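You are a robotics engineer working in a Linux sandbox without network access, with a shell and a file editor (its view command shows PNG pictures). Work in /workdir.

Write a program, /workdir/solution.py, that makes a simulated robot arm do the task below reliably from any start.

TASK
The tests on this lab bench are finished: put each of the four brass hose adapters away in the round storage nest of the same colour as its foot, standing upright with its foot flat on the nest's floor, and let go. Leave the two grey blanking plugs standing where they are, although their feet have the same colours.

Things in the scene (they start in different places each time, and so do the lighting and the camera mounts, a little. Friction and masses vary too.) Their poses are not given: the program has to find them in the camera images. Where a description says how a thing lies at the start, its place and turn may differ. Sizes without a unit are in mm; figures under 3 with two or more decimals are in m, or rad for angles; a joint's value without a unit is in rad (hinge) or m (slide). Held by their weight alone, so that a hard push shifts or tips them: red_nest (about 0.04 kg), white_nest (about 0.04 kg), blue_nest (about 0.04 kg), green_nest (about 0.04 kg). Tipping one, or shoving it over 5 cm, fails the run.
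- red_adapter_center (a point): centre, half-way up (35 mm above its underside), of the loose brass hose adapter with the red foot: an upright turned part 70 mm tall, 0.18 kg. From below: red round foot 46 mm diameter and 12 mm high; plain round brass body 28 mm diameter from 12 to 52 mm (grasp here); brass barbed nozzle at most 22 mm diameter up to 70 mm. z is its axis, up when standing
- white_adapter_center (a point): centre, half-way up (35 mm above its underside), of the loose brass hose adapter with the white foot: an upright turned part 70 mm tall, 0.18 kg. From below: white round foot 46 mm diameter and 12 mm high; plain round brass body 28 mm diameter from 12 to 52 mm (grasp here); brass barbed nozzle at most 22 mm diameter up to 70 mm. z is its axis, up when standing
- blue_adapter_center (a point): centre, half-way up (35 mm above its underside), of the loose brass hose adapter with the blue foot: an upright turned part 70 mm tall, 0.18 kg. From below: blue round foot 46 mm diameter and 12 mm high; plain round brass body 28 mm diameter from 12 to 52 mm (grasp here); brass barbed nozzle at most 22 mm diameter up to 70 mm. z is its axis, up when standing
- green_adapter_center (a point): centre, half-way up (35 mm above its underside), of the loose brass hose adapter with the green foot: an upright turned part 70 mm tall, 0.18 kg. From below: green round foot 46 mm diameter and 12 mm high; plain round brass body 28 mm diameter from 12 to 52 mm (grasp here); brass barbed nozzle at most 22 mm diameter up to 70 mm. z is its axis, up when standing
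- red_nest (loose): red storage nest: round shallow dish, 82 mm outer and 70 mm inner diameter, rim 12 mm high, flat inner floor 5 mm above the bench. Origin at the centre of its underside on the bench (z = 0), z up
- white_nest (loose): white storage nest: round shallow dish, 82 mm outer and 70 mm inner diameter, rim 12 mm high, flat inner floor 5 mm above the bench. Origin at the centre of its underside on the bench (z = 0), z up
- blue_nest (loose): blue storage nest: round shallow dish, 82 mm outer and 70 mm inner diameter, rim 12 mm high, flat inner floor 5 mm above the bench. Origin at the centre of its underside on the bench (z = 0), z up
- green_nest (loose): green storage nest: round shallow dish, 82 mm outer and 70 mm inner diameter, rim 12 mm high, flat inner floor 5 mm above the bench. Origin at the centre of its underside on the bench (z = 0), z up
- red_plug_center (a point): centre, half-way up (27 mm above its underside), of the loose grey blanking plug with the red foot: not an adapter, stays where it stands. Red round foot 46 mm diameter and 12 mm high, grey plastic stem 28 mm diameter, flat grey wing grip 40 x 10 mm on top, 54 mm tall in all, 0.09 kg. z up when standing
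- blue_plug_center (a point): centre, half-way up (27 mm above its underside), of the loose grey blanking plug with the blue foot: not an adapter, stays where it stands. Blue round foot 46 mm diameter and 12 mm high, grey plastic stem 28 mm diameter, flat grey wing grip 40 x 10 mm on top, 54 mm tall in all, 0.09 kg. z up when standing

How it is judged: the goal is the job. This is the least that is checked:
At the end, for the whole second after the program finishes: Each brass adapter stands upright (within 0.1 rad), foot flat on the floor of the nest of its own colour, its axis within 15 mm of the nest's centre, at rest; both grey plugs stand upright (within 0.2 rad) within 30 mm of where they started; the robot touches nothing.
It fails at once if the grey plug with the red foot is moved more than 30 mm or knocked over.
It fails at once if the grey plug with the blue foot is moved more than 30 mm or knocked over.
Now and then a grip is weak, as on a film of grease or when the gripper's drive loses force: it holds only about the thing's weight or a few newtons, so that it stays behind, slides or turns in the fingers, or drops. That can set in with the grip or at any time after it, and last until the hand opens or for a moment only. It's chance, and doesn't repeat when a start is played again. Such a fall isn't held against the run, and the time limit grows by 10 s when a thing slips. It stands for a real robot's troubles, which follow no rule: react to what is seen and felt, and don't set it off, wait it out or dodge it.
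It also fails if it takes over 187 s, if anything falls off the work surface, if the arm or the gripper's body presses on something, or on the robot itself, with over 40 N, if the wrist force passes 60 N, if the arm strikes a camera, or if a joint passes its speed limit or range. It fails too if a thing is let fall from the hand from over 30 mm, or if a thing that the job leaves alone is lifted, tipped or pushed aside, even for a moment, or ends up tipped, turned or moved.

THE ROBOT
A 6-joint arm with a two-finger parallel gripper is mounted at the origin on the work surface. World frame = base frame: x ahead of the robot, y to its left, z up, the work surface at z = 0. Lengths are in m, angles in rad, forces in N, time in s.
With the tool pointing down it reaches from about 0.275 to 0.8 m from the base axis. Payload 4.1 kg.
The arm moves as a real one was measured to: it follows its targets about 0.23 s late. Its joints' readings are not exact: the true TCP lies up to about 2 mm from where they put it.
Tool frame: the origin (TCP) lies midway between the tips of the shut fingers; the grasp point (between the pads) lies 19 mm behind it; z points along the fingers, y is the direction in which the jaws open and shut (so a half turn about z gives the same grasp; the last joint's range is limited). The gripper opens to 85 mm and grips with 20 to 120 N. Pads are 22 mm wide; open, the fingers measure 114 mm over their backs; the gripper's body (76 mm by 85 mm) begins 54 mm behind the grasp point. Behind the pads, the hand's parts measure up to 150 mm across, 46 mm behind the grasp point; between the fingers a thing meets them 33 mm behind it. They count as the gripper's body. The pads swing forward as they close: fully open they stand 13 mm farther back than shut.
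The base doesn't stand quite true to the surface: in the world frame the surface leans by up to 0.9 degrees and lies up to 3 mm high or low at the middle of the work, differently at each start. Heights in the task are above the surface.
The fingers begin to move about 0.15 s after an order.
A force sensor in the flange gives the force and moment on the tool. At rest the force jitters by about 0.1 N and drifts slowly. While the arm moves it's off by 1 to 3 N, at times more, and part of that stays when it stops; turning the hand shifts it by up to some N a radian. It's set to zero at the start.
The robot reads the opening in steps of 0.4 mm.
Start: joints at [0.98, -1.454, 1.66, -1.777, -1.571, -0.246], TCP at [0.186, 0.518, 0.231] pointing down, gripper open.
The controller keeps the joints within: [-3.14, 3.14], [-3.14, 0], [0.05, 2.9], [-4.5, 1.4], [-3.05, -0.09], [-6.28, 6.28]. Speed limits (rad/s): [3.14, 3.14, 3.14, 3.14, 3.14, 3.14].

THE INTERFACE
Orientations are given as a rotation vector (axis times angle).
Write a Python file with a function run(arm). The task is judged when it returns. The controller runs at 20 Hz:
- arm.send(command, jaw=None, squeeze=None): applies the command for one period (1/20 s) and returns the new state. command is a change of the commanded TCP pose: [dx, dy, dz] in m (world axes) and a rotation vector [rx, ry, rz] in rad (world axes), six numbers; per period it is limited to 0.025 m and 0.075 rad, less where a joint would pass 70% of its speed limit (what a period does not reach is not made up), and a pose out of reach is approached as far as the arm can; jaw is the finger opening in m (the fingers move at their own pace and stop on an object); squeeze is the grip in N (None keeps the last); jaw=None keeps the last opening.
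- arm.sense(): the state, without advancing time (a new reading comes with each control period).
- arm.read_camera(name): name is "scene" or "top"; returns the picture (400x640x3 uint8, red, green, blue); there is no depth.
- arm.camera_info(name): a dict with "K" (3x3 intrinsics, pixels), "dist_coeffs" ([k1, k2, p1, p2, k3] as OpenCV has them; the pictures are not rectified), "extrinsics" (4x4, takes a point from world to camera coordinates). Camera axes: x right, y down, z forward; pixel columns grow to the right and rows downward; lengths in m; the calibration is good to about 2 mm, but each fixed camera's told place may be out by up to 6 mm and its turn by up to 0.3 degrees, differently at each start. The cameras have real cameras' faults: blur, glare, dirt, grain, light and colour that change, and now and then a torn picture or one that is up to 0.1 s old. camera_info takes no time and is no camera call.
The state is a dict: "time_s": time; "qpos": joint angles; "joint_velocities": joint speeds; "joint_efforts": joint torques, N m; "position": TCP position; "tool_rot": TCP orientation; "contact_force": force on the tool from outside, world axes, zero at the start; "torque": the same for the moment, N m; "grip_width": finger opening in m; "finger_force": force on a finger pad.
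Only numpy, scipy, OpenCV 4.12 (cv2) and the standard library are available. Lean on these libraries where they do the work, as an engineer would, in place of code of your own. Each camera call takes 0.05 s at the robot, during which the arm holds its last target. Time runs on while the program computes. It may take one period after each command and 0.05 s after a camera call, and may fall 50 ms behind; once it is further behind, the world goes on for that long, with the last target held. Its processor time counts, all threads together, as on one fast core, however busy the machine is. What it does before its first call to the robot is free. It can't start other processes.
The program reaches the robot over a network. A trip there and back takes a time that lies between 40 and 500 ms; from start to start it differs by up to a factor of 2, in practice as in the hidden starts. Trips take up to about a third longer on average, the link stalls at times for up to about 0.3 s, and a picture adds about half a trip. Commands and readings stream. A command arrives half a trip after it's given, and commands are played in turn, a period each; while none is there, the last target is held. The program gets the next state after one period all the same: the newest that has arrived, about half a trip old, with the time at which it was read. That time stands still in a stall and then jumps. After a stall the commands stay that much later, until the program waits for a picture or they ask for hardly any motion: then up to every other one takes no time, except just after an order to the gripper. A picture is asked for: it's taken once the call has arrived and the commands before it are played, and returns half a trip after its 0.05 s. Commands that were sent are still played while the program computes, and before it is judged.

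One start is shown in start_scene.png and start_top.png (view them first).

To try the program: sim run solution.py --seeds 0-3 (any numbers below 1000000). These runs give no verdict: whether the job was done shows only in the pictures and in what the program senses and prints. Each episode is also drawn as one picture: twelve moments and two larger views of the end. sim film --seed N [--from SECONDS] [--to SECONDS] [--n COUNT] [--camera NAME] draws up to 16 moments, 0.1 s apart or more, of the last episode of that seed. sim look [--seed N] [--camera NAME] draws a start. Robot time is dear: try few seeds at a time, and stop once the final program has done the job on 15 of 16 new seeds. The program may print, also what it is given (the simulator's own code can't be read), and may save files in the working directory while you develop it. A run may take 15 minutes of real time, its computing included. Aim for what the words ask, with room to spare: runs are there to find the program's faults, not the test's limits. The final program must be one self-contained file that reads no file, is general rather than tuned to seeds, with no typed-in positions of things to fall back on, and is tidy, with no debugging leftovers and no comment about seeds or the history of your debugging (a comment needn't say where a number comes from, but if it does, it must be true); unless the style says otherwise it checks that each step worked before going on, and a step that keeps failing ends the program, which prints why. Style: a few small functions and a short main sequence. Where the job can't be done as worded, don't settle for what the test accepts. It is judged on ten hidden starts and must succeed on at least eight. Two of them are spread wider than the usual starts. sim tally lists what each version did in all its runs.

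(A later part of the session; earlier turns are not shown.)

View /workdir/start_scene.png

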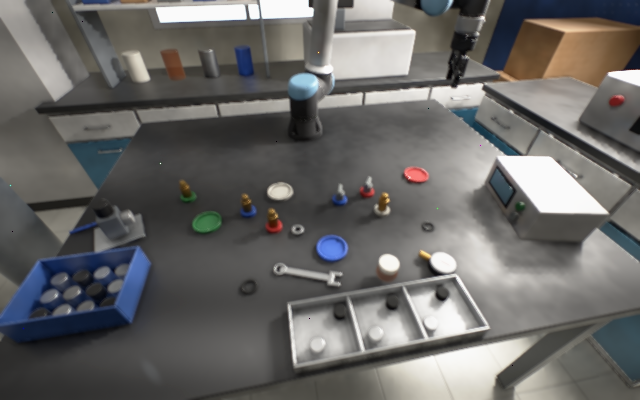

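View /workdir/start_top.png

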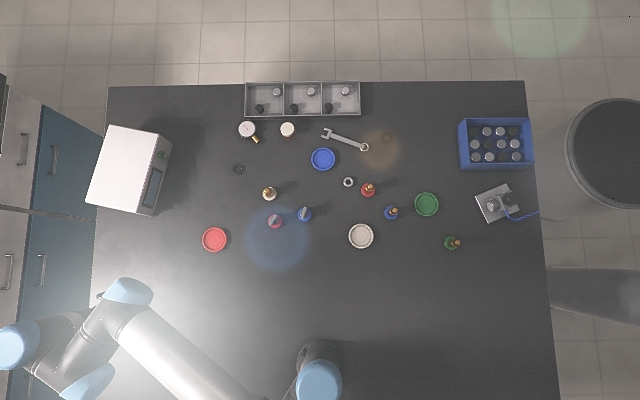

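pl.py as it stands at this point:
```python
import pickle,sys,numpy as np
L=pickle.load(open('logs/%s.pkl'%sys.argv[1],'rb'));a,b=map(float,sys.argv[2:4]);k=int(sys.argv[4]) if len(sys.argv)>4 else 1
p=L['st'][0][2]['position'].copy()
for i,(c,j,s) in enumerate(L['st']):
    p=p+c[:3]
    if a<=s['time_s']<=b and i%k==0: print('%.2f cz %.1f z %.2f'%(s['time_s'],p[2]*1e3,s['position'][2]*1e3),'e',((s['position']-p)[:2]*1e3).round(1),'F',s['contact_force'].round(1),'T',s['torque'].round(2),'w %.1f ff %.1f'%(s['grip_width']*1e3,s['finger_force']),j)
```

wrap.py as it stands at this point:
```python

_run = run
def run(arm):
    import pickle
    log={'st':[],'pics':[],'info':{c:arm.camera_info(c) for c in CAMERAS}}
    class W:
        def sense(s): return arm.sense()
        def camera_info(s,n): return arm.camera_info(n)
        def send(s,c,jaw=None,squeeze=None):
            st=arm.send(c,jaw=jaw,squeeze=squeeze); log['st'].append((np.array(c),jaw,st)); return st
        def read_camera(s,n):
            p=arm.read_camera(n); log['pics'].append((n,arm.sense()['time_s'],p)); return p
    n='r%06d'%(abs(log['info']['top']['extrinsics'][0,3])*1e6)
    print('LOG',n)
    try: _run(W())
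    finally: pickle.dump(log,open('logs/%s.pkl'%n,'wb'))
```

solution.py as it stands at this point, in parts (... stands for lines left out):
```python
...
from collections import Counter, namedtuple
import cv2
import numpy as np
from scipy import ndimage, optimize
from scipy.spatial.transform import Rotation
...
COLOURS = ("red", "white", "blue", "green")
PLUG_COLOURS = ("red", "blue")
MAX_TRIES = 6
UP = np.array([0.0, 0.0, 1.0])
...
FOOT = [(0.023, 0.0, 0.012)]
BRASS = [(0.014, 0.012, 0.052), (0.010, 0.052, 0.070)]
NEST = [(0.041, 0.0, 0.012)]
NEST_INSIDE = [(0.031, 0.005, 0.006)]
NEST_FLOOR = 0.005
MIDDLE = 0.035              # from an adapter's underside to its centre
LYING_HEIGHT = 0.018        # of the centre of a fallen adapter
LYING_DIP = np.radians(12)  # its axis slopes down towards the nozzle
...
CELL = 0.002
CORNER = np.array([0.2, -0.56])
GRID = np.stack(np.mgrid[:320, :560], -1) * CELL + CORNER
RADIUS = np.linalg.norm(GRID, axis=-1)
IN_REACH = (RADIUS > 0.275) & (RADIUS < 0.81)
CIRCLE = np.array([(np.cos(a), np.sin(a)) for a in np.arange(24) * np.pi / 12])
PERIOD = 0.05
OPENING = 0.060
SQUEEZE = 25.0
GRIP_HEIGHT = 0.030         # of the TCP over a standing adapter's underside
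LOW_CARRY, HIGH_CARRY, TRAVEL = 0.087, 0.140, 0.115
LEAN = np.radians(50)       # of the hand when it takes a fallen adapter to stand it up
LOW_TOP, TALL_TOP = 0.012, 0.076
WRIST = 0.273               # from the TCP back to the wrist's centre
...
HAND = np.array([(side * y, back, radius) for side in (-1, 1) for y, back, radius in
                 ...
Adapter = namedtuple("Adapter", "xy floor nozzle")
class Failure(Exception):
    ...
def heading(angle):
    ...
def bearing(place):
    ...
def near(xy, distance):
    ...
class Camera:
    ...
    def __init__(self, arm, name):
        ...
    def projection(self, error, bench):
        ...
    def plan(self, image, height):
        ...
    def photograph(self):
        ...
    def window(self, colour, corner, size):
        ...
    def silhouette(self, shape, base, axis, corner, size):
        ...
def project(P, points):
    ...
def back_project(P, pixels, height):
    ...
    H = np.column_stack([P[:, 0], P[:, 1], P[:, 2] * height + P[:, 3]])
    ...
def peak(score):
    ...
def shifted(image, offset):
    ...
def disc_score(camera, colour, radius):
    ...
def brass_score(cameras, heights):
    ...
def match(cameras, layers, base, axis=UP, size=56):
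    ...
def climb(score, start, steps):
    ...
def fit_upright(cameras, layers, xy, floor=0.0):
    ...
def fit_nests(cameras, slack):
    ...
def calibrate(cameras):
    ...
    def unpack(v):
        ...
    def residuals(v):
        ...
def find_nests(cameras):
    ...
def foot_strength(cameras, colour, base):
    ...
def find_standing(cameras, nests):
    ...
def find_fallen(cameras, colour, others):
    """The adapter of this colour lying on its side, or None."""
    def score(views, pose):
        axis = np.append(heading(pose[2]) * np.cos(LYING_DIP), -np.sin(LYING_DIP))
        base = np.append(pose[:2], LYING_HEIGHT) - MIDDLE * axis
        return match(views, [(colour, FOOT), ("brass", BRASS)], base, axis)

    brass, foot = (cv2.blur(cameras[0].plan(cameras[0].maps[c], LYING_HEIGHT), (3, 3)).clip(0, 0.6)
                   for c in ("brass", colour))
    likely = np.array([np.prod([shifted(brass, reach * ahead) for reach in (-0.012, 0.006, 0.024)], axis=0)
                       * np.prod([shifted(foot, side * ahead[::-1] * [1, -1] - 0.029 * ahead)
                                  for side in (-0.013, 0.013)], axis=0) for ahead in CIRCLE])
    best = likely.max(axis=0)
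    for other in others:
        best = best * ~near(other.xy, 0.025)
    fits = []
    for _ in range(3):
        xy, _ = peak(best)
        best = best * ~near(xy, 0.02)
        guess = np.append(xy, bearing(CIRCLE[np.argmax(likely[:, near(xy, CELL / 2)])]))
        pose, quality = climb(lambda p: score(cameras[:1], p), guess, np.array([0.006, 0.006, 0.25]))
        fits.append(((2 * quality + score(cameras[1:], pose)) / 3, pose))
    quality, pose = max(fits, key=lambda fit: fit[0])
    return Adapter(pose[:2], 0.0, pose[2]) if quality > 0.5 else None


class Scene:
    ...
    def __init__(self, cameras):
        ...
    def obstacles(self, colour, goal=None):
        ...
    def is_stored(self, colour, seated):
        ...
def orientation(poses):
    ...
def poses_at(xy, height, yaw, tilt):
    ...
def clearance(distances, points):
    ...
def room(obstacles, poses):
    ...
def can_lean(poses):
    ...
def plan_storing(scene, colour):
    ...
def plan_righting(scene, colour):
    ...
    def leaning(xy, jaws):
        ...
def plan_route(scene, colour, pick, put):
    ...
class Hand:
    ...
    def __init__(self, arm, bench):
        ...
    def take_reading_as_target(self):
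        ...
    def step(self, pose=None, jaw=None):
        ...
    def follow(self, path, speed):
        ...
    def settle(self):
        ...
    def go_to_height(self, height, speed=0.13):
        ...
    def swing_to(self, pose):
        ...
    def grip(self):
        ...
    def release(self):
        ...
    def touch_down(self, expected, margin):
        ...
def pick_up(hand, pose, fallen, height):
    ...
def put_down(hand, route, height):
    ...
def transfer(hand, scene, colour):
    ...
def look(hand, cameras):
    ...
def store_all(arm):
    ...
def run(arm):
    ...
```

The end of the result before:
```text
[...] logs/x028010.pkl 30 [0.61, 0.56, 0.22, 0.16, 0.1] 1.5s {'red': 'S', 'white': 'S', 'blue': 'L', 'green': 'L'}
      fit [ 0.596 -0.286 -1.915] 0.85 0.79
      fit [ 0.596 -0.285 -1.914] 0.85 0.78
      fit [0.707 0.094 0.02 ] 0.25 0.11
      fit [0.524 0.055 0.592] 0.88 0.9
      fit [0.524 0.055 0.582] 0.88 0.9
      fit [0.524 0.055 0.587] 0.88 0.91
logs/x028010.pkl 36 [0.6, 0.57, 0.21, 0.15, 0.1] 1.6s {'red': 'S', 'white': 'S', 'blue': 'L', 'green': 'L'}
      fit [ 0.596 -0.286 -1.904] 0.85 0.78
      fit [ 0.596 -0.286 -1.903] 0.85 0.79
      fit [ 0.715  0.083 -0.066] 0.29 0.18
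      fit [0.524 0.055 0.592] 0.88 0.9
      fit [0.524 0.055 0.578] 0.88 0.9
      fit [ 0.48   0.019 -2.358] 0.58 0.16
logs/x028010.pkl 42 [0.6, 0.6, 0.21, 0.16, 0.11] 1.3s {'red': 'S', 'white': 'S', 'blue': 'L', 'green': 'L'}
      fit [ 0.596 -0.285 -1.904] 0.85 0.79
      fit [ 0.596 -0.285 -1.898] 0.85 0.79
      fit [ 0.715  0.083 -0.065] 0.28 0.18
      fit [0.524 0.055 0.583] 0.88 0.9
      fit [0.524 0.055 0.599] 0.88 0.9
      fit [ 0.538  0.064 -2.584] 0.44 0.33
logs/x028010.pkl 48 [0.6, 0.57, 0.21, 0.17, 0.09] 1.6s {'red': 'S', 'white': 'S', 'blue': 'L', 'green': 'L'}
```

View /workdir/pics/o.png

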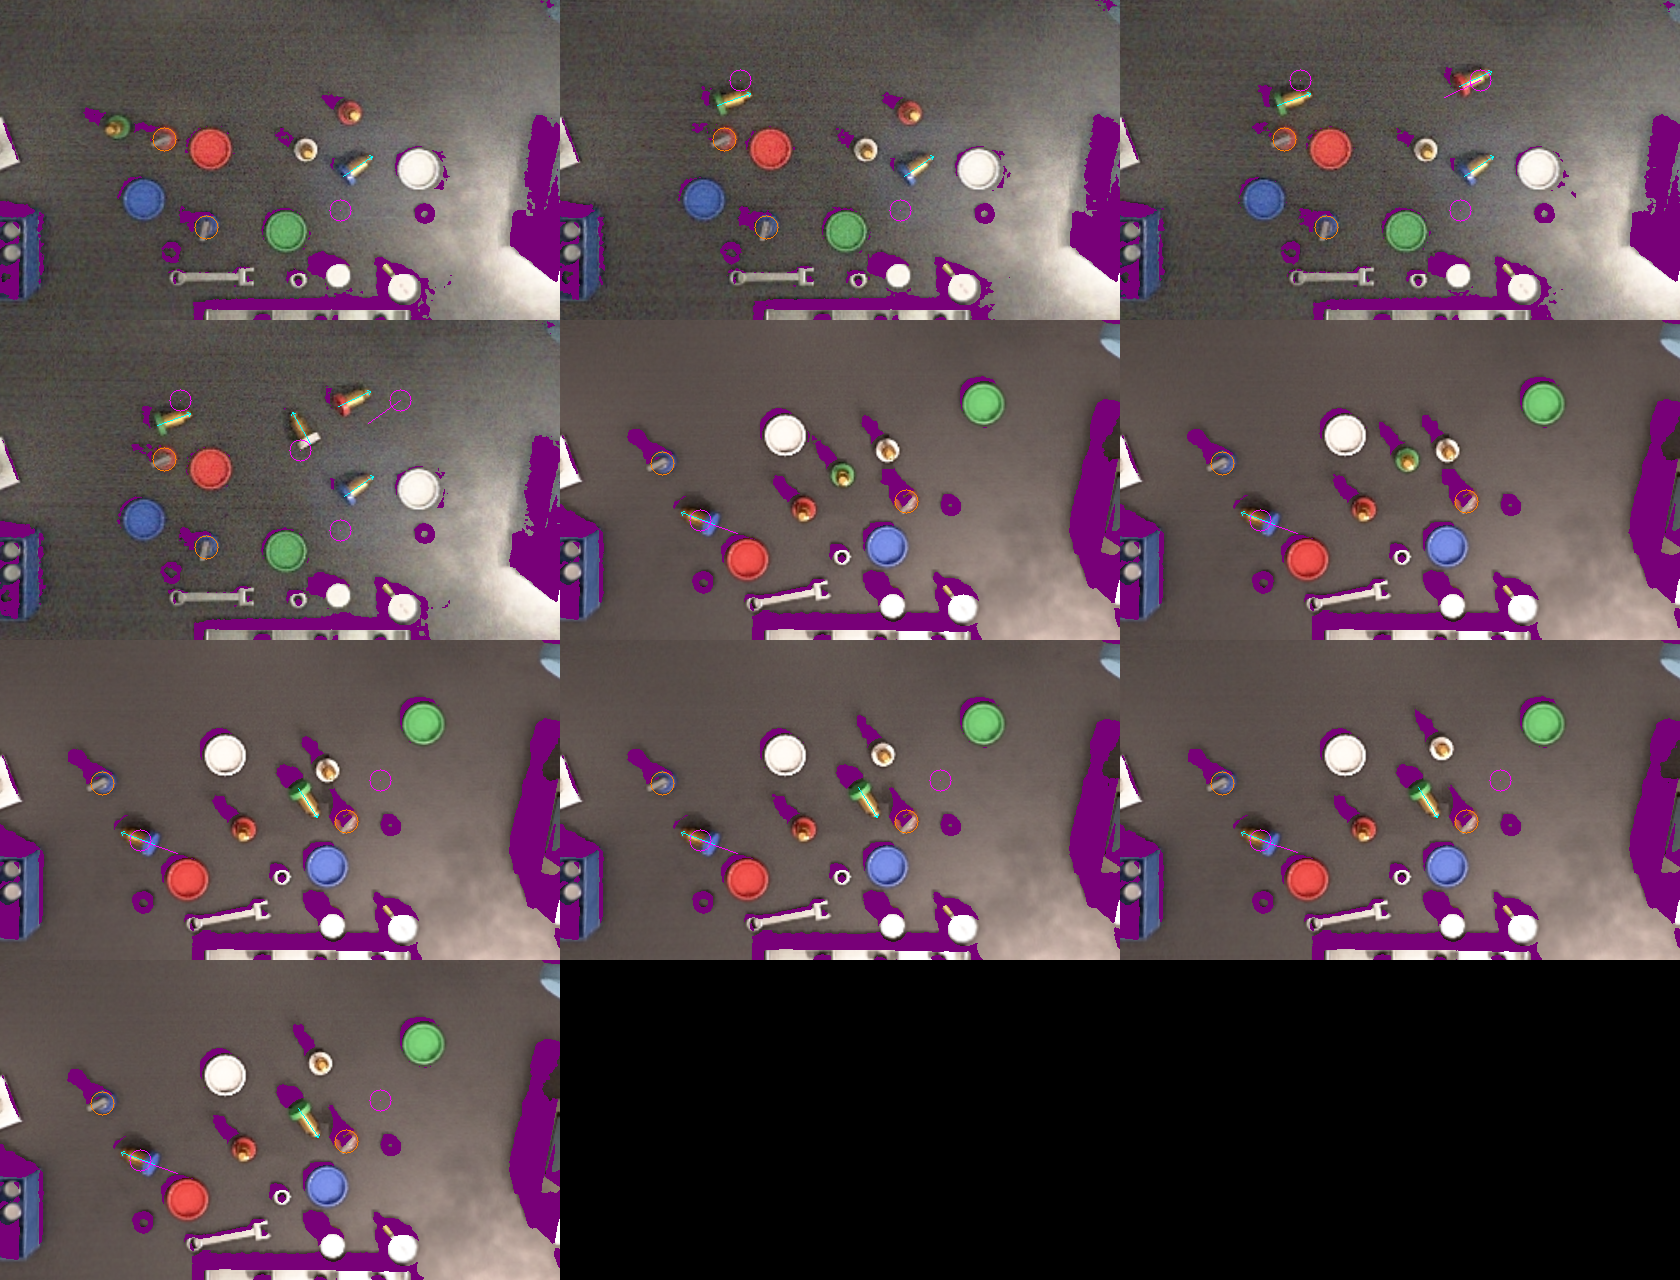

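```bash
cd /workdir; sed -i 's/quality > 0.5 /quality > 0.62 /' solution.py; sed -i "s/for c in CAMERAS/for c in ('top','scene')/" wrap.py; cat > force.py <<'E'

_put, _tr, _pr, _td = put_down, transfer, plan_righting, Hand.touch_down
F={'n':0,'fell':False}
def plan_righting(scene,colour):
    F['fell']=True
    r=_pr(scene,colour); print('  righting',scene.adapters[colour],r[0].round(3),r[1].round(3)); return r
def td(s,e,m):
    r=_td(s,e,m); print('  touch %.1f'%s.state['time_s'],r,round((s.pose[2]-e)*1e3,1),s.state['grip_width']); return r
Hand.touch_down=td
def put_down(hand,route,height):
    if not F['fell'] and F['n']<3:
        F['n']+=1
        of=hand.follow
        def fol(path,speed):
            hand.follow=of
            o=hand.step
            def st(p=None,jaw=None):
                if p is not None and np.linalg.norm(p[:2]-path[int(WHERE*79),:2])<0.02: jaw=0.031
                return o(p,jaw)
            hand.step=st; of(path,0.4); hand.step=o; hand.step(jaw=0.0)
            for _ in range(25): hand.step()
        hand.follow=fol
    return _put(hand,route,height)
WHERE=0.4
E
cat solution.py force.py wrap.py | sed "s/'r%06d'/'y%06d'/" > exp.py; sim run exp.py --seeds 12-15
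```

```text
seed 12: ran (159.36 s, 7.08 s of it while the program computed)
  peaks (forces smoothed over 0.04 s; joint_speed as a share of its limit): {'wrist_N': 21.14, 'joint_speed': 0.36}
  printed:
    LOG y028010
    16 s: red adapter slipped or missed
      righting Adapter(xy=array([ 0.6073816 , -0.19968643]), floor=0.0, nozzle=np.float64(-1.6787932165601875)) [ 0.607 -0.2    0.006 -0.108  0.   ] [ 0.56  -0.12   0.006 -0.525  0.   ]
      touch 33.1 True 7.8 0.06014
      touch 43.2 True 10.4 0.026772
    45 s: fallen red adapter slipped or missed
      righting Adapter(xy=array([ 0.55873573, -0.11978526]), floor=0.0, nozzle=np.float64(-2.110105131159557)) [ 0.561 -0.116  0.013 -0.539  0.873] [ 0.48  -0.22   0.032 -0.758 -0.908]
      touch 64.1 True -3.4 0.06014
      touch 77.0 True 3.0 0.02716
    78 s: fallen red adapter set down
      touch 101.2 True 0.9 0.02716
    103 s: red adapter set down
      touch 117.3 True -0.0 0.02716
    119 s: white adapter set down
      touch 133.5 True 0.3 0.02716
    135 s: blue adapter set down
      touch 150.5 True -0.3 0.02716
    152 s: green adapter set down
    All four adapters are seen standing in their nests; mm off centre: red 2.3, white 2.4, blue 2.4, green 2.0
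seed 13: ran (183.06 s, 8.12 s of it while the program computed)
  peaks (forces smoothed over 0.04 s; joint_speed as a share of its limit): {'wrist_N': 48.21, 'joint_speed': 0.36}
  printed:
    LOG y010408
    13 s: red adapter slipped or missed
    29 s: red adapter slipped or missed
      righting Adapter(xy=array([0.34823618, 0.06613099]), floor=0.0, nozzle=np.float64(2.326640860618804)) [0.348 0.066 0.006 3.897 0.   ] [0.34  0.08  0.006 3.417 0.   ]
      touch 48.5 True -6.2 0.06014
      touch 62.3 True -3.2 0.02716
    64 s: fallen red adapter set down
      righting Adapter(xy=array([0.3396237 , 0.08009772]), floor=0.0, nozzle=np.float64(1.818074435549573)) [0.341 0.076 0.013 3.389 0.873] [ 0.34   0.1    0.032  3.443 -0.908]
      touch 84.1 True -4.9 0.06014
      touch 96.7 True 5.8 0.026772
    98 s: fallen red adapter slipped or missed
      touch 121.1 True -0.7 0.02716
    123 s: red adapter set down
      touch 138.6 True 0.2 0.02716
    140 s: white adapter set down
      touch 155.7 True -0.2 0.02716
    157 s: blue adapter set down
      touch 173.5 True -1.0 0.02716
    175 s: green adapter set down
    All four adapters are seen standing in their nests; mm off centre: red 1.2, white 0.7, blue 1.3, green 1.7
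seed 14: ran (151.2 s, 5.28 s of it while the program computed)
  peaks (forces smoothed over 0.04 s; joint_speed as a share of its limit): {'wrist_N': 19.46, 'joint_speed': 0.38}
  printed:
    LOG y035903
    19 s: red adapter slipped or missed
      righting Adapter(xy=array([0.4589357 , 0.02789807]), floor=0.0, nozzle=np.float64(-0.21461687077108843)) [0.455 0.029 0.013 1.356 0.873] [ 0.46   0.04   0.032  2.953 -0.908]
      touch 40.2 True -4.6 0.06014
      touch 57.5 True -0.5 0.02716
    59 s: fallen red adapter set down
      touch 86.1 True -0.4 0.02716
    88 s: red adapter set down
      touch 104.9 True 1.1 0.02716
    106 s: white adapter set down
      touch 122.7 True 0.8 0.02716
    124 s: blue adapter set down
      touch 141.3 True -1.1 0.02716
    143 s: green adapter set down
    All four adapters are seen standing in their nests; mm off centre: red 2.8, white 4.3, blue 3.2, green 5.5
seed 15: ran (39.64 s, 3.61 s of it while the program computed)
  peaks (forces smoothed over 0.04 s; joint_speed as a share of its limit): {'wrist_N': 5.05, 'joint_speed': 0.3}
  printed:
    LOG y011058
    12 s: red adapter slipped or missed
    32 s: red adapter slipped or missed
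    Stopped: the red adapter lies too close to something else to be gripped.
seed 12 drawn, picture: /workdir/pics/film_49_12.png
seed 13 drawn, picture: /workdir/pics/film_49_13.png
seed 14 drawn, picture: /workdir/pics/film_49_14.png
seed 15 drawn, picture: /workdir/pics/film_49_15.png
4 run
```

View /workdir/pics/film_49_15.png

View /workdir/pics/film_49_12.png

```bash
cd /workdir; cat > pk.py <<'E'
import pickle,sys,numpy as np
for n in sys.argv[1:]:
    L=pickle.load(open('logs/%s.pkl'%n,'rb'));last=-9
    F=np.array([np.linalg.norm(s['contact_force']) for _,_,s in L['st']]);T=np.array([s['time_s'] for _,_,s in L['st']])
    print(n,[(round(T[i].item(),1),round(F[i].item())) for i in range(len(F)) if F[i]>8 and i==max(0,i-30)+np.argmax(F[max(0,i-30):i+30])])
    Q=np.array([s['qpos'] for _,_,s in L['st']]);print(Q.min(0).round(2),Q.max(0).round(2))
E
python3 pk.py y028010 y010408 y035903;python3 pl.py y010408 47.5 52 2; python3 pl.py y010408 83 88 2; sim tally | tail -3
```

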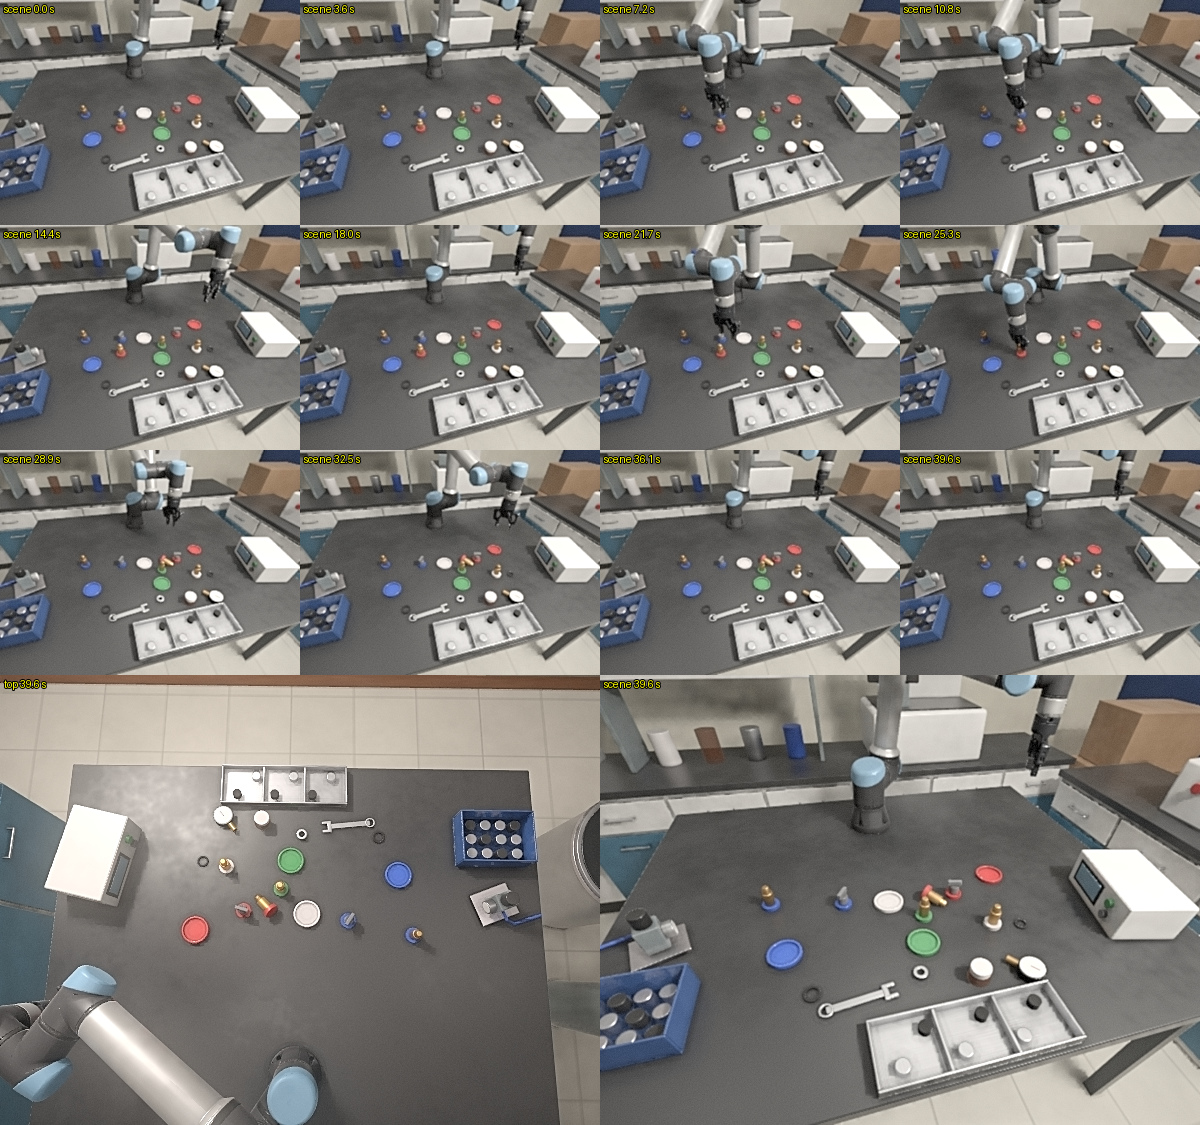

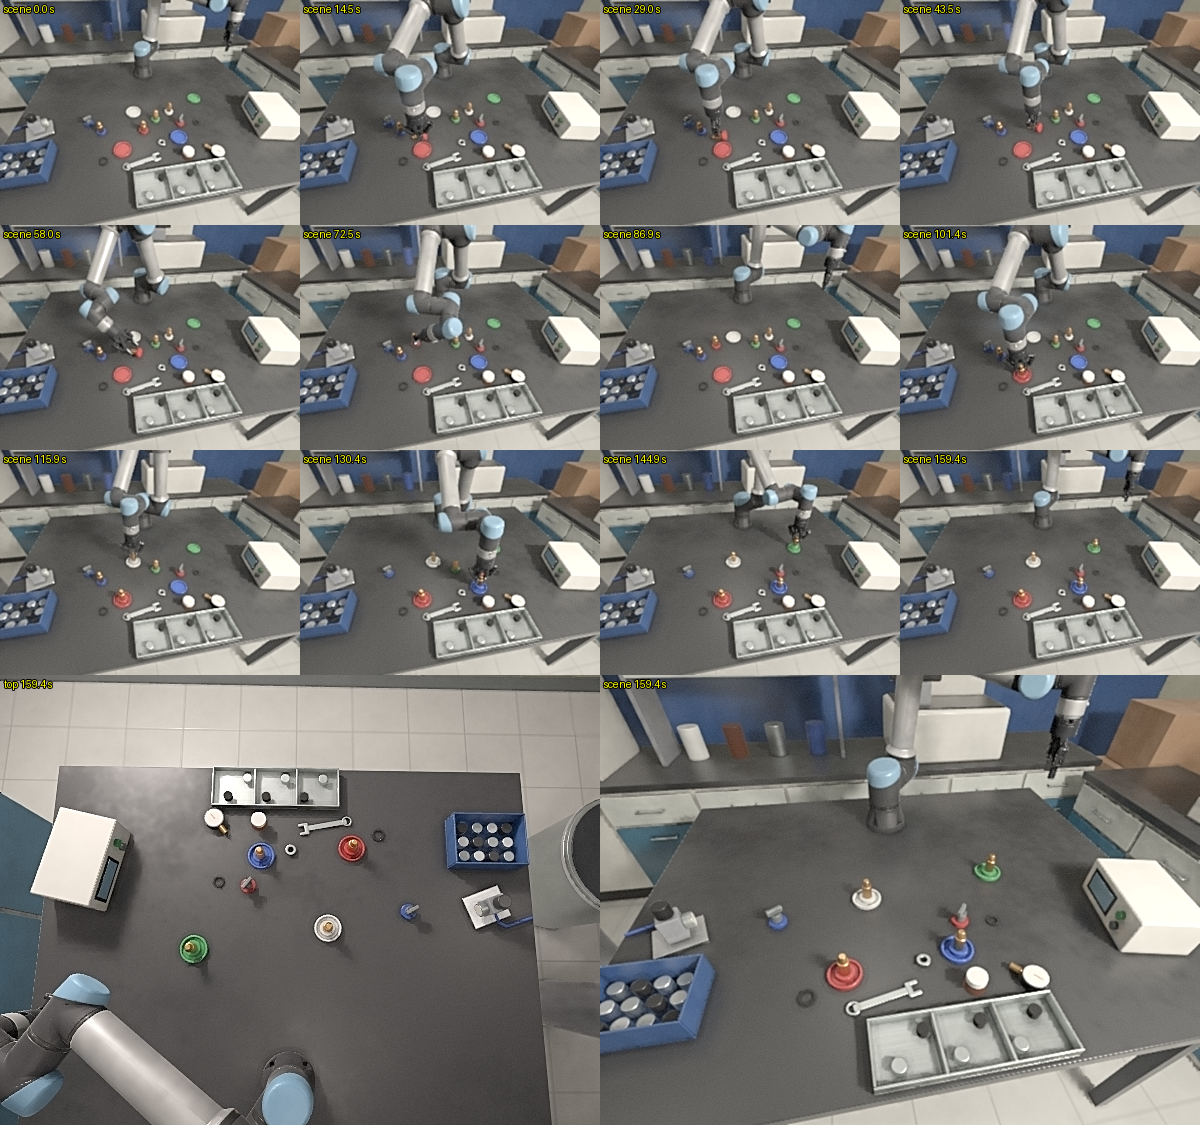

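```text
y028010 [(33.2, 11), (43.4, 18), (64.2, 22), (77.2, 13), (101.4, 9), (117.4, 19), (133.7, 11), (150.6, 17)]
[-0.83 -1.64  1.36 -2.36 -2.36 -2.  ] [ 0.98 -0.93  2.26 -1.48 -0.75  1.65]
y010408 [(11.0, 9), (22.9, 9), (48.6, 50), (62.4, 18), (84.3, 25), (96.8, 38), (121.3, 15), (138.7, 12), (155.8, 11), (173.7, 11)]
[-0.87 -1.91  1.51 -2.55 -2.43 -1.39] [ 0.98 -1.02  2.52 -1.35 -1.05  1.85]
y035903 [(40.5, 15), (57.8, 20), (86.4, 13), (92.9, 9), (105.1, 11), (122.9, 20), (141.6, 14)]
[-0.96 -1.9   1.4  -2.38 -1.7  -2.3 ] [ 0.98 -0.89  2.43 -1.06 -0.81  1.53]
47.58 cz -1.8 z -0.46 e [-0.  0.] F [3.5 1.1 0.4] T [ 0.01  0.   -0.1 ] w 60.1 ff 0.0 None
47.67 cz -2.1 z -0.76 e [0. 0.] F [3.4 0.9 0.3] T [ 0.01  0.01 -0.09] w 60.1 ff 0.0 None
47.77 cz -2.3 z -1.06 e [-0.  0.] F [3.6 0.9 0.4] T [ 0.01  0.   -0.1 ] w 60.1 ff 0.0 None
47.88 cz -2.7 z -1.33 e [ 0. -0.] F [3.5 1.1 0.4] T [ 0.01  0.01 -0.09] w 60.1 ff 0.0 None
47.98 cz -3.0 z -1.63 e [-0. -0.] F [3.5 1.1 0.5] T [ 0.02  0.01 -0.09] w 60.1 ff 0.0 None
48.07 cz -3.2 z -1.90 e [0. 0.] F [3.6 1.  0.4] T [ 0.01  0.01 -0.09] w 60.1 ff 0.0 None
48.16 cz -3.5 z -2.16 e [0. 0.] F [3.5 1.1 0.6] T [ 0.02  0.   -0.1 ] w 60.1 ff 0.0 None
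48.27 cz -3.8 z -2.52 e [-0. -0.] F [3.5 1.4 0.5] T [ 0.01  0.01 -0.1 ] w 60.1 ff 0.0 None
48.38 cz -2.6 z -2.73 e [ 0. -0.] F [-1.3  2.6 13.3] T [ 0.14  1.63 -0.24] w 60.1 ff 6.5 None
48.47 cz -2.7 z -2.81 e [ 0.1 -0.1] F [-6.4  3.9 25.4] T [ 0.25  3.23 -0.39] w 60.1 ff 12.5 None
48.58 cz 0.8 z -2.92 e [ 0.2 -0.1] F [-12.9   5.5  40.5] T [ 0.42  5.24 -0.48] w 60.1 ff 20.0 None
48.67 cz 4.3 z -2.90 e [ 0.2 -0.1] F [-12.8   5.4  39.6] T [ 0.4   5.27 -0.49] w 60.1 ff 19.5 None
48.77 cz 4.3 z -2.78 e [ 0.1 -0. ] F [-5.5  3.6 21.7] T [ 0.22  3.   -0.37] w 60.1 ff 10.6 None
48.88 cz 4.3 z -2.20 e [-0.  0.] F [3.  1.5 0. ] T [ 0.01  0.   -0.1 ] w 60.1 ff 0.0 None
48.98 cz 4.3 z 0.04 e [-0.  0.] F [3.1 2.  0.2] T [ 0.   0.  -0.1] w 60.1 ff 0.0 None
49.08 cz 4.3 z 2.22 e [ 0.1 -0. ] F [3.5 1.5 0.1] T [-0.   -0.01 -0.1 ] w 60.1 ff 0.0 None
49.17 cz 4.3 z 3.35 e [0. 0.] F [3.2 0.9 0.1] T [ 0.    0.   -0.09] w 60.1 ff 0.0 None
49.27 cz 4.3 z 3.88 e [ 0. -0.] F [ 3.5  1.5 -0.2] T [ 0.   -0.   -0.09] w 60.1 ff 0.0 0.05538461538461538
49.37 cz 4.3 z 4.11 e [ 0. -0.] F [ 3.3  1.4 -0.3] T [-0.   -0.01 -0.09] w 60.1 ff 0.0 0.046153846153846156
49.47 cz 4.3 z 4.22 e [ 0. -0.] F [ 3.4  1.4 -0.4] T [ 0.   -0.   -0.09] w 60.1 ff 0.0 0.03692307692307692
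49.57 cz 4.3 z 4.26 e [0. 0.] F [ 3.3  1.3 -0.3] T [ 0.  -0.  -0.1] w 60.1 ff 0.0 0.027692307692307697
49.67 cz 4.3 z 4.28 e [0. 0.] F [ 3.3  1.4 -0.1] T [ 0.   -0.01 -0.1 ] w 53.9 ff 0.0 0.01846153846153846
49.77 cz 4.3 z 4.28 e [-0.  0.] F [ 3.4  1.3 -0.2] T [ 0.   -0.01 -0.1 ] w 45.8 ff 0.0 0.009230769230769237
49.87 cz 4.3 z 4.30 e [ 0. -0.] F [ 3.3  1.3 -0.2] T [-0.   -0.02 -0.09] w 36.5 ff 0.0 0.0
49.97 cz 4.3 z 4.29 e [ 0. -0.] F [2.5 2.2 2.7] T [ 0.27  0.19 -0.09] w 27.5 ff 12.8 None
50.08 cz 4.3 z 4.36 e [ 0.1 -0. ] F [3.4 1.4 1.6] T [ 0.07  0.02 -0.11] w 27.2 ff 27.0 None
50.17 cz 4.3 z 4.35 e [ 0.1 -0. ] F [3.  1.5 1.7] T [ 0.06  0.01 -0.11] w 27.2 ff 27.0 None
50.27 cz 4.3 z 4.37 e [ 0.1 -0. ] F [3.  1.5 1.5] T [ 0.07  0.02 -0.11] w 27.2 ff 27.0 None
50.37 cz 5.5 z 4.36 e [ 0.1 -0. ] F [3.  1.6 1.4] T [ 0.06  0.01 -0.1 ] w 27.2 ff 27.0 None
50.48 cz 8.9 z 4.35 e [ 0.1 -0. ] F [3.1 1.5 1.6] T [ 0.06  0.02 -0.12] w 27.2 ff 27.0 None
50.58 cz 14.6 z 4.35 e [0.1 0. ] F [3.2 1.5 1.6] T [ 0.07  0.   -0.1 ] w 27.2 ff 27.0 None
50.67 cz 22.2 z 4.47 e [ 0. -0.] F [ 3.5  1.4 -1. ] T [-0.02 -0.09 -0.09] w 27.2 ff 26.8 None
50.77 cz 31.5 z 5.54 e [-0.2  0. ] F [ 3.3  1.5 -2.4] T [ 0.02  0.01 -0.1 ] w 27.2 ff 26.7 None
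50.85 cz 42.3 z 7.40 e [-0.2  0. ] F [ 3.4  1.5 -2.5] T [ 0.01  0.01 -0.11] w 27.2 ff 26.7 None
50.96 cz 54.1 z 11.98 e [-0.2  0. ] F [ 3.1  1.5 -2.8] T [ 0.01  0.01 -0.1 ] w 27.2 ff 26.7 None
51.06 cz 66.6 z 18.21 e [-0.1  0. ] F [ 3.6  2.2 -2.7] T [ 0.03  0.02 -0.1 ] w 27.2 ff 26.7 None
51.17 cz 79.2 z 27.70 e [ 0. -0.] F [ 2.9  1.7 -2.7] T [ 0.02  0.02 -0.1 ] w 27.2 ff 26.7 None
51.27 cz 91.7 z 37.50 e [ 0.1 -0. ] F [ 3.4  1.2 -2.8] T [ 0.02  0.01 -0.1 ] w 27.2 ff 26.7 None
51.35 cz 103.5 z 45.67 e [ 0.2 -0. ] F [ 3.   1.7 -2.5] T [ 0.02  0.01 -0.1 ] w 27.2 ff 26.7 None
51.46 cz 114.2 z 58.31 e [ 0.3 -0.1] F [ 3.4  2.  -3.4] T [ 0.02  0.01 -0.09] w 27.2 ff 26.7 None
51.57 cz 123.6 z 71.53 e [ 0.4 -0.1] F [ 3.2  1.5 -3.2] T [ 0.02  0.02 -0.1 ] w 27.2 ff 26.7 None
51.67 cz 131.2 z 84.83 e [ 0.4 -0.1] F [ 3.7  2.1 -2.4] T [ 0.01  0.01 -0.1 ] w 27.2 ff 26.7 None
51.76 cz 136.8 z 94.74 e [ 0.4 -0.1] F [ 3.8  1.3 -1.4] T [ 0.02  0.01 -0.11] w 27.2 ff 26.7 None
51.88 cz 140.3 z 107.70 e [ 0.4 -0.1] F [ 3.1  0.9 -1.9] T [ 0.01  0.01 -0.1 ] w 27.2 ff 26.7 None
51.98 cz 141.5 z 117.58 e [ 0.3 -0.1] F [ 3.7  1.3 -2.2] T [ 0.02  0.01 -0.1 ] w 27.2 ff 26.7 None
83.00 cz 7.0 z 8.38 e [ 0. -0.] F [ 3.3  2.5 -1.1] T [ 1.25  0.22 -0.09] w 60.1 ff 0.0 None
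83.10 cz 6.8 z 8.10 e [-0.  0.] F [ 3.2  2.8 -1. ] T [ 1.26  0.22 -0.08] w 60.1 ff 0.0 None
83.18 cz 6.6 z 7.89 e [ 0. -0.] F [ 3.6  2.9 -1.1] T [ 1.26  0.23 -0.08] w 60.1 ff 0.0 None
83.30 cz 6.2 z 7.53 e [-0. -0.] F [ 3.1  2.7 -0.8] T [ 1.25  0.22 -0.08] w 60.1 ff 0.0 None
83.40 cz 6.0 z 7.25 e [ 0. -0.] F [ 3.2  2.5 -1.2] T [ 1.25  0.22 -0.09] w 60.1 ff 0.0 None
83.49 cz 5.6 z 7.02 e [0. 0.] F [ 3.2  2.7 -1.3] T [ 1.25  0.22 -0.08] w 60.1 ff 0.0 None
83.60 cz 5.4 z 6.72 e [ 0. -0.] F [ 3.5  2.5 -1. ] T [ 1.26  0.22 -0.08] w 60.1 ff 0.0 None
83.70 cz 5.1 z 6.42 e [-0. -0.] F [ 3.   2.7 -1. ] T [ 1.26  0.21 -0.08] w 60.1 ff 0.0 None
83.79 cz 4.8 z 6.16 e [-0. -0.] F [ 2.9  2.6 -1. ] T [ 1.25  0.22 -0.08] w 60.1 ff 0.0 None
83.90 cz 4.5 z 5.87 e [ 0. -0.] F [2.9 2.8 0.4] T [ 1.05  0.18 -0.15] w 60.1 ff 0.6 None
83.97 cz 4.3 z 5.75 e [ 0.1 -0. ] F [1.3 3.1 2.7] T [ 0.65  0.23 -0.36] w 60.1 ff 2.0 None
84.10 cz 5.7 z 5.56 e [ 0.2 -0. ] F [-2.2  4.4  8.9] T [-0.21  0.45 -0.92] w 60.1 ff 4.9 None
84.20 cz 6.6 z 5.45 e [ 0.2 -0. ] F [-5.9  6.3 15.2] T [-1.09  0.77 -1.56] w 60.1 ff 8.0 None
84.29 cz 11.6 z 5.35 e [ 0.2 -0.1] F [-9.3  8.2 21.4] T [-1.93  1.09 -2.17] w 60.1 ff 11.0 None
84.39 cz 12.6 z 5.45 e [ 0.2 -0. ] F [-6.4  6.1 15.5] T [-1.22  0.89 -1.74] w 60.1 ff 8.2 None
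84.50 cz 12.6 z 5.67 e [ 0.1 -0. ] F [-0.2  3.5  5.8] T [ 0.2   0.38 -0.72] w 60.1 ff 3.3 None
84.60 cz 12.6 z 6.70 e [-0.  0.] F [ 3.1  2.5 -1.7] T [ 1.29  0.22 -0.08] w 60.1 ff 0.0 None
84.70 cz 12.6 z 9.17 e [0. 0.] F [ 3.7  2.9 -1.2] T [ 1.24  0.21 -0.09] w 60.1 ff 0.0 None
84.79 cz 12.6 z 10.88 e [0. 0.] F [ 3.4  2.8 -1.6] T [ 1.23  0.2  -0.09] w 60.1 ff 0.0 None
84.89 cz 12.6 z 11.83 e [0. 0.] F [ 3.5  3.  -1.5] T [ 1.25  0.21 -0.08] w 60.1 ff 0.0 None
84.99 cz 12.6 z 12.27 e [0. 0.] F [ 3.3  2.9 -1.3] T [ 1.25  0.22 -0.08] w 60.1 ff 0.0 0.05538461538461538
85.10 cz 12.6 z 12.46 e [ 0. -0.] F [ 3.4  2.9 -1.3] T [ 1.25  0.21 -0.08] w 60.1 ff 0.0 0.046153846153846156
85.19 cz 12.6 z 12.53 e [ 0. -0.] F [ 3.1  2.9 -1.3] T [ 1.26  0.22 -0.08] w 60.1 ff 0.0 0.03692307692307692
85.28 cz 12.6 z 12.57 e [ 0. -0.] F [ 3.5  2.8 -1.3] T [ 1.25  0.21 -0.09] w 60.1 ff 0.0 0.027692307692307697
85.38 cz 12.6 z 12.59 e [ 0. -0.] F [ 3.4  2.8 -1.5] T [ 1.25  0.21 -0.08] w 53.9 ff 0.0 0.01846153846153846
85.50 cz 12.6 z 12.58 e [-0. -0.] F [ 3.5  2.8 -1.5] T [ 1.25  0.21 -0.08] w 43.8 ff 0.0 0.009230769230769237
85.60 cz 12.6 z 12.58 e [0. 0.] F [ 3.3  2.8 -1.3] T [ 1.26  0.21 -0.08] w 34.5 ff 0.0 0.0
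85.70 cz 12.6 z 12.63 e [ 0. -0.] F [ 4.1  2.3 -0.3] T [0.99 0.05 0.03] w 26.8 ff 27.3 None
85.79 cz 12.6 z 12.65 e [ 0.1 -0. ] F [ 3.9  2.6 -0.7] T [ 1.05  0.09 -0.01] w 26.8 ff 27.2 None
85.89 cz 12.6 z 12.66 e [ 0.1 -0. ] F [ 3.8  2.5 -0.7] T [ 1.05  0.1  -0.  ] w 26.8 ff 27.2 None
85.99 cz 12.6 z 12.66 e [ 0.1 -0. ] F [ 3.8  2.5 -0.5] T [ 1.05  0.1  -0.01] w 26.8 ff 27.2 None
86.10 cz 13.8 z 12.66 e [ 0.1 -0. ] F [ 3.9  2.4 -0.5] T [ 1.05  0.1  -0.  ] w 26.8 ff 27.2 None
86.19 cz 17.5 z 12.65 e [ 0.1 -0. ] F [ 3.8  2.5 -0.5] T [ 1.06  0.1  -0.01] w 26.8 ff 27.2 None
86.28 cz 23.4 z 12.66 e [ 0.1 -0. ] F [ 3.7  2.5 -0.4] T [ 1.05  0.1  -0.01] w 26.8 ff 27.2 None
86.40 cz 31.5 z 12.80 e [ 0. -0.] F [ 3.7  2.9 -2.7] T [ 1.45  0.24 -0.05] w 26.8 ff 27.2 None
86.49 cz 41.2 z 13.73 e [-0.1  0. ] F [ 3.9  2.9 -3.7] T [ 1.7   0.33 -0.1 ] w 26.8 ff 27.2 None
86.60 cz 52.4 z 16.77 e [-0.2 -0. ] F [ 3.5  3.1 -4.2] T [ 1.7   0.34 -0.09] w 26.8 ff 27.1 None
86.70 cz 64.5 z 21.69 e [-0.1  0. ] F [ 3.1  2.4 -3.3] T [ 1.69  0.34 -0.08] w 26.8 ff 27.1 None
86.78 cz 77.1 z 27.25 e [-0.1  0. ] F [ 3.1  2.7 -3.6] T [ 1.7   0.33 -0.08] w 26.8 ff 27.1 None
86.89 cz 89.6 z 36.43 e [-0.   0.1] F [ 2.9  3.2 -3.6] T [ 1.68  0.32 -0.09] w 26.8 ff 27.1 None
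86.99 cz 101.7 z 46.50 e [0.1 0.1] F [ 3.8  3.3 -3.4] T [ 1.68  0.32 -0.08] w 26.8 ff 27.1 None
87.09 cz 112.9 z 57.71 e [0.2 0.1] F [ 3.3  1.7 -3.5] T [ 1.66  0.32 -0.08] w 26.8 ff 27.1 None
87.19 cz 122.6 z 69.66 e [0.3 0.2] F [ 3.6  2.6 -2.7] T [ 1.67  0.33 -0.09] w 26.8 ff 27.1 None
87.30 cz 130.7 z 82.91 e [0.3 0.2] F [ 3.9  3.6 -2.9] T [ 1.66  0.32 -0.1 ] w 26.8 ff 27.1 None
87.38 cz 136.6 z 92.96 e [0.3 0.2] F [ 3.2  2.8 -3.6] T [ 1.66  0.32 -0.08] w 26.8 ff 27.1 None
87.49 cz 140.3 z 105.32 e [0.3 0.2] F [ 2.1  2.4 -4.2] T [ 1.64  0.31 -0.09] w 26.8 ff 27.1 None
87.58 cz 141.5 z 114.82 e [0.3 0.2] F [ 2.8  3.  -3.3] T [ 1.64  0.31 -0.09] w 26.8 ff 27.1 None
87.68 cz 141.5 z 123.77 e [0.2 0.2] F [ 3.5  3.3 -3.3] T [ 1.63  0.31 -0.08] w 26.8 ff 27.1 None
87.80 cz 141.5 z 131.93 e [0.1 0.1] F [ 3.2  2.2 -2.9] T [ 1.63  0.32 -0.09] w 26.8 ff 27.1 None
87.88 cz 141.5 z 136.01 e [0.1 0.1] F [ 4.2  2.8 -3.4] T [ 1.61  0.31 -0.08] w 26.8 ff 27.1 None
88.00 cz 141.5 z 139.26 e [0.  0.1] F [ 3.8  2.7 -3.1] T [ 1.63  0.31 -0.1 ] w 26.8 ff 27.1 None
version 6, exp.py: 2 runs, on seeds 12-13; peak wrist force 4 N, highest fall 92 mm, largest shift of a thing to be left alone 0 mm
version 7, exp.py: 4 runs, on seeds 12-15; peak wrist force 48 N, highest fall 86 mm, largest shift of a thing to be left alone 0 mm
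The program as it stands hasn't run.
```

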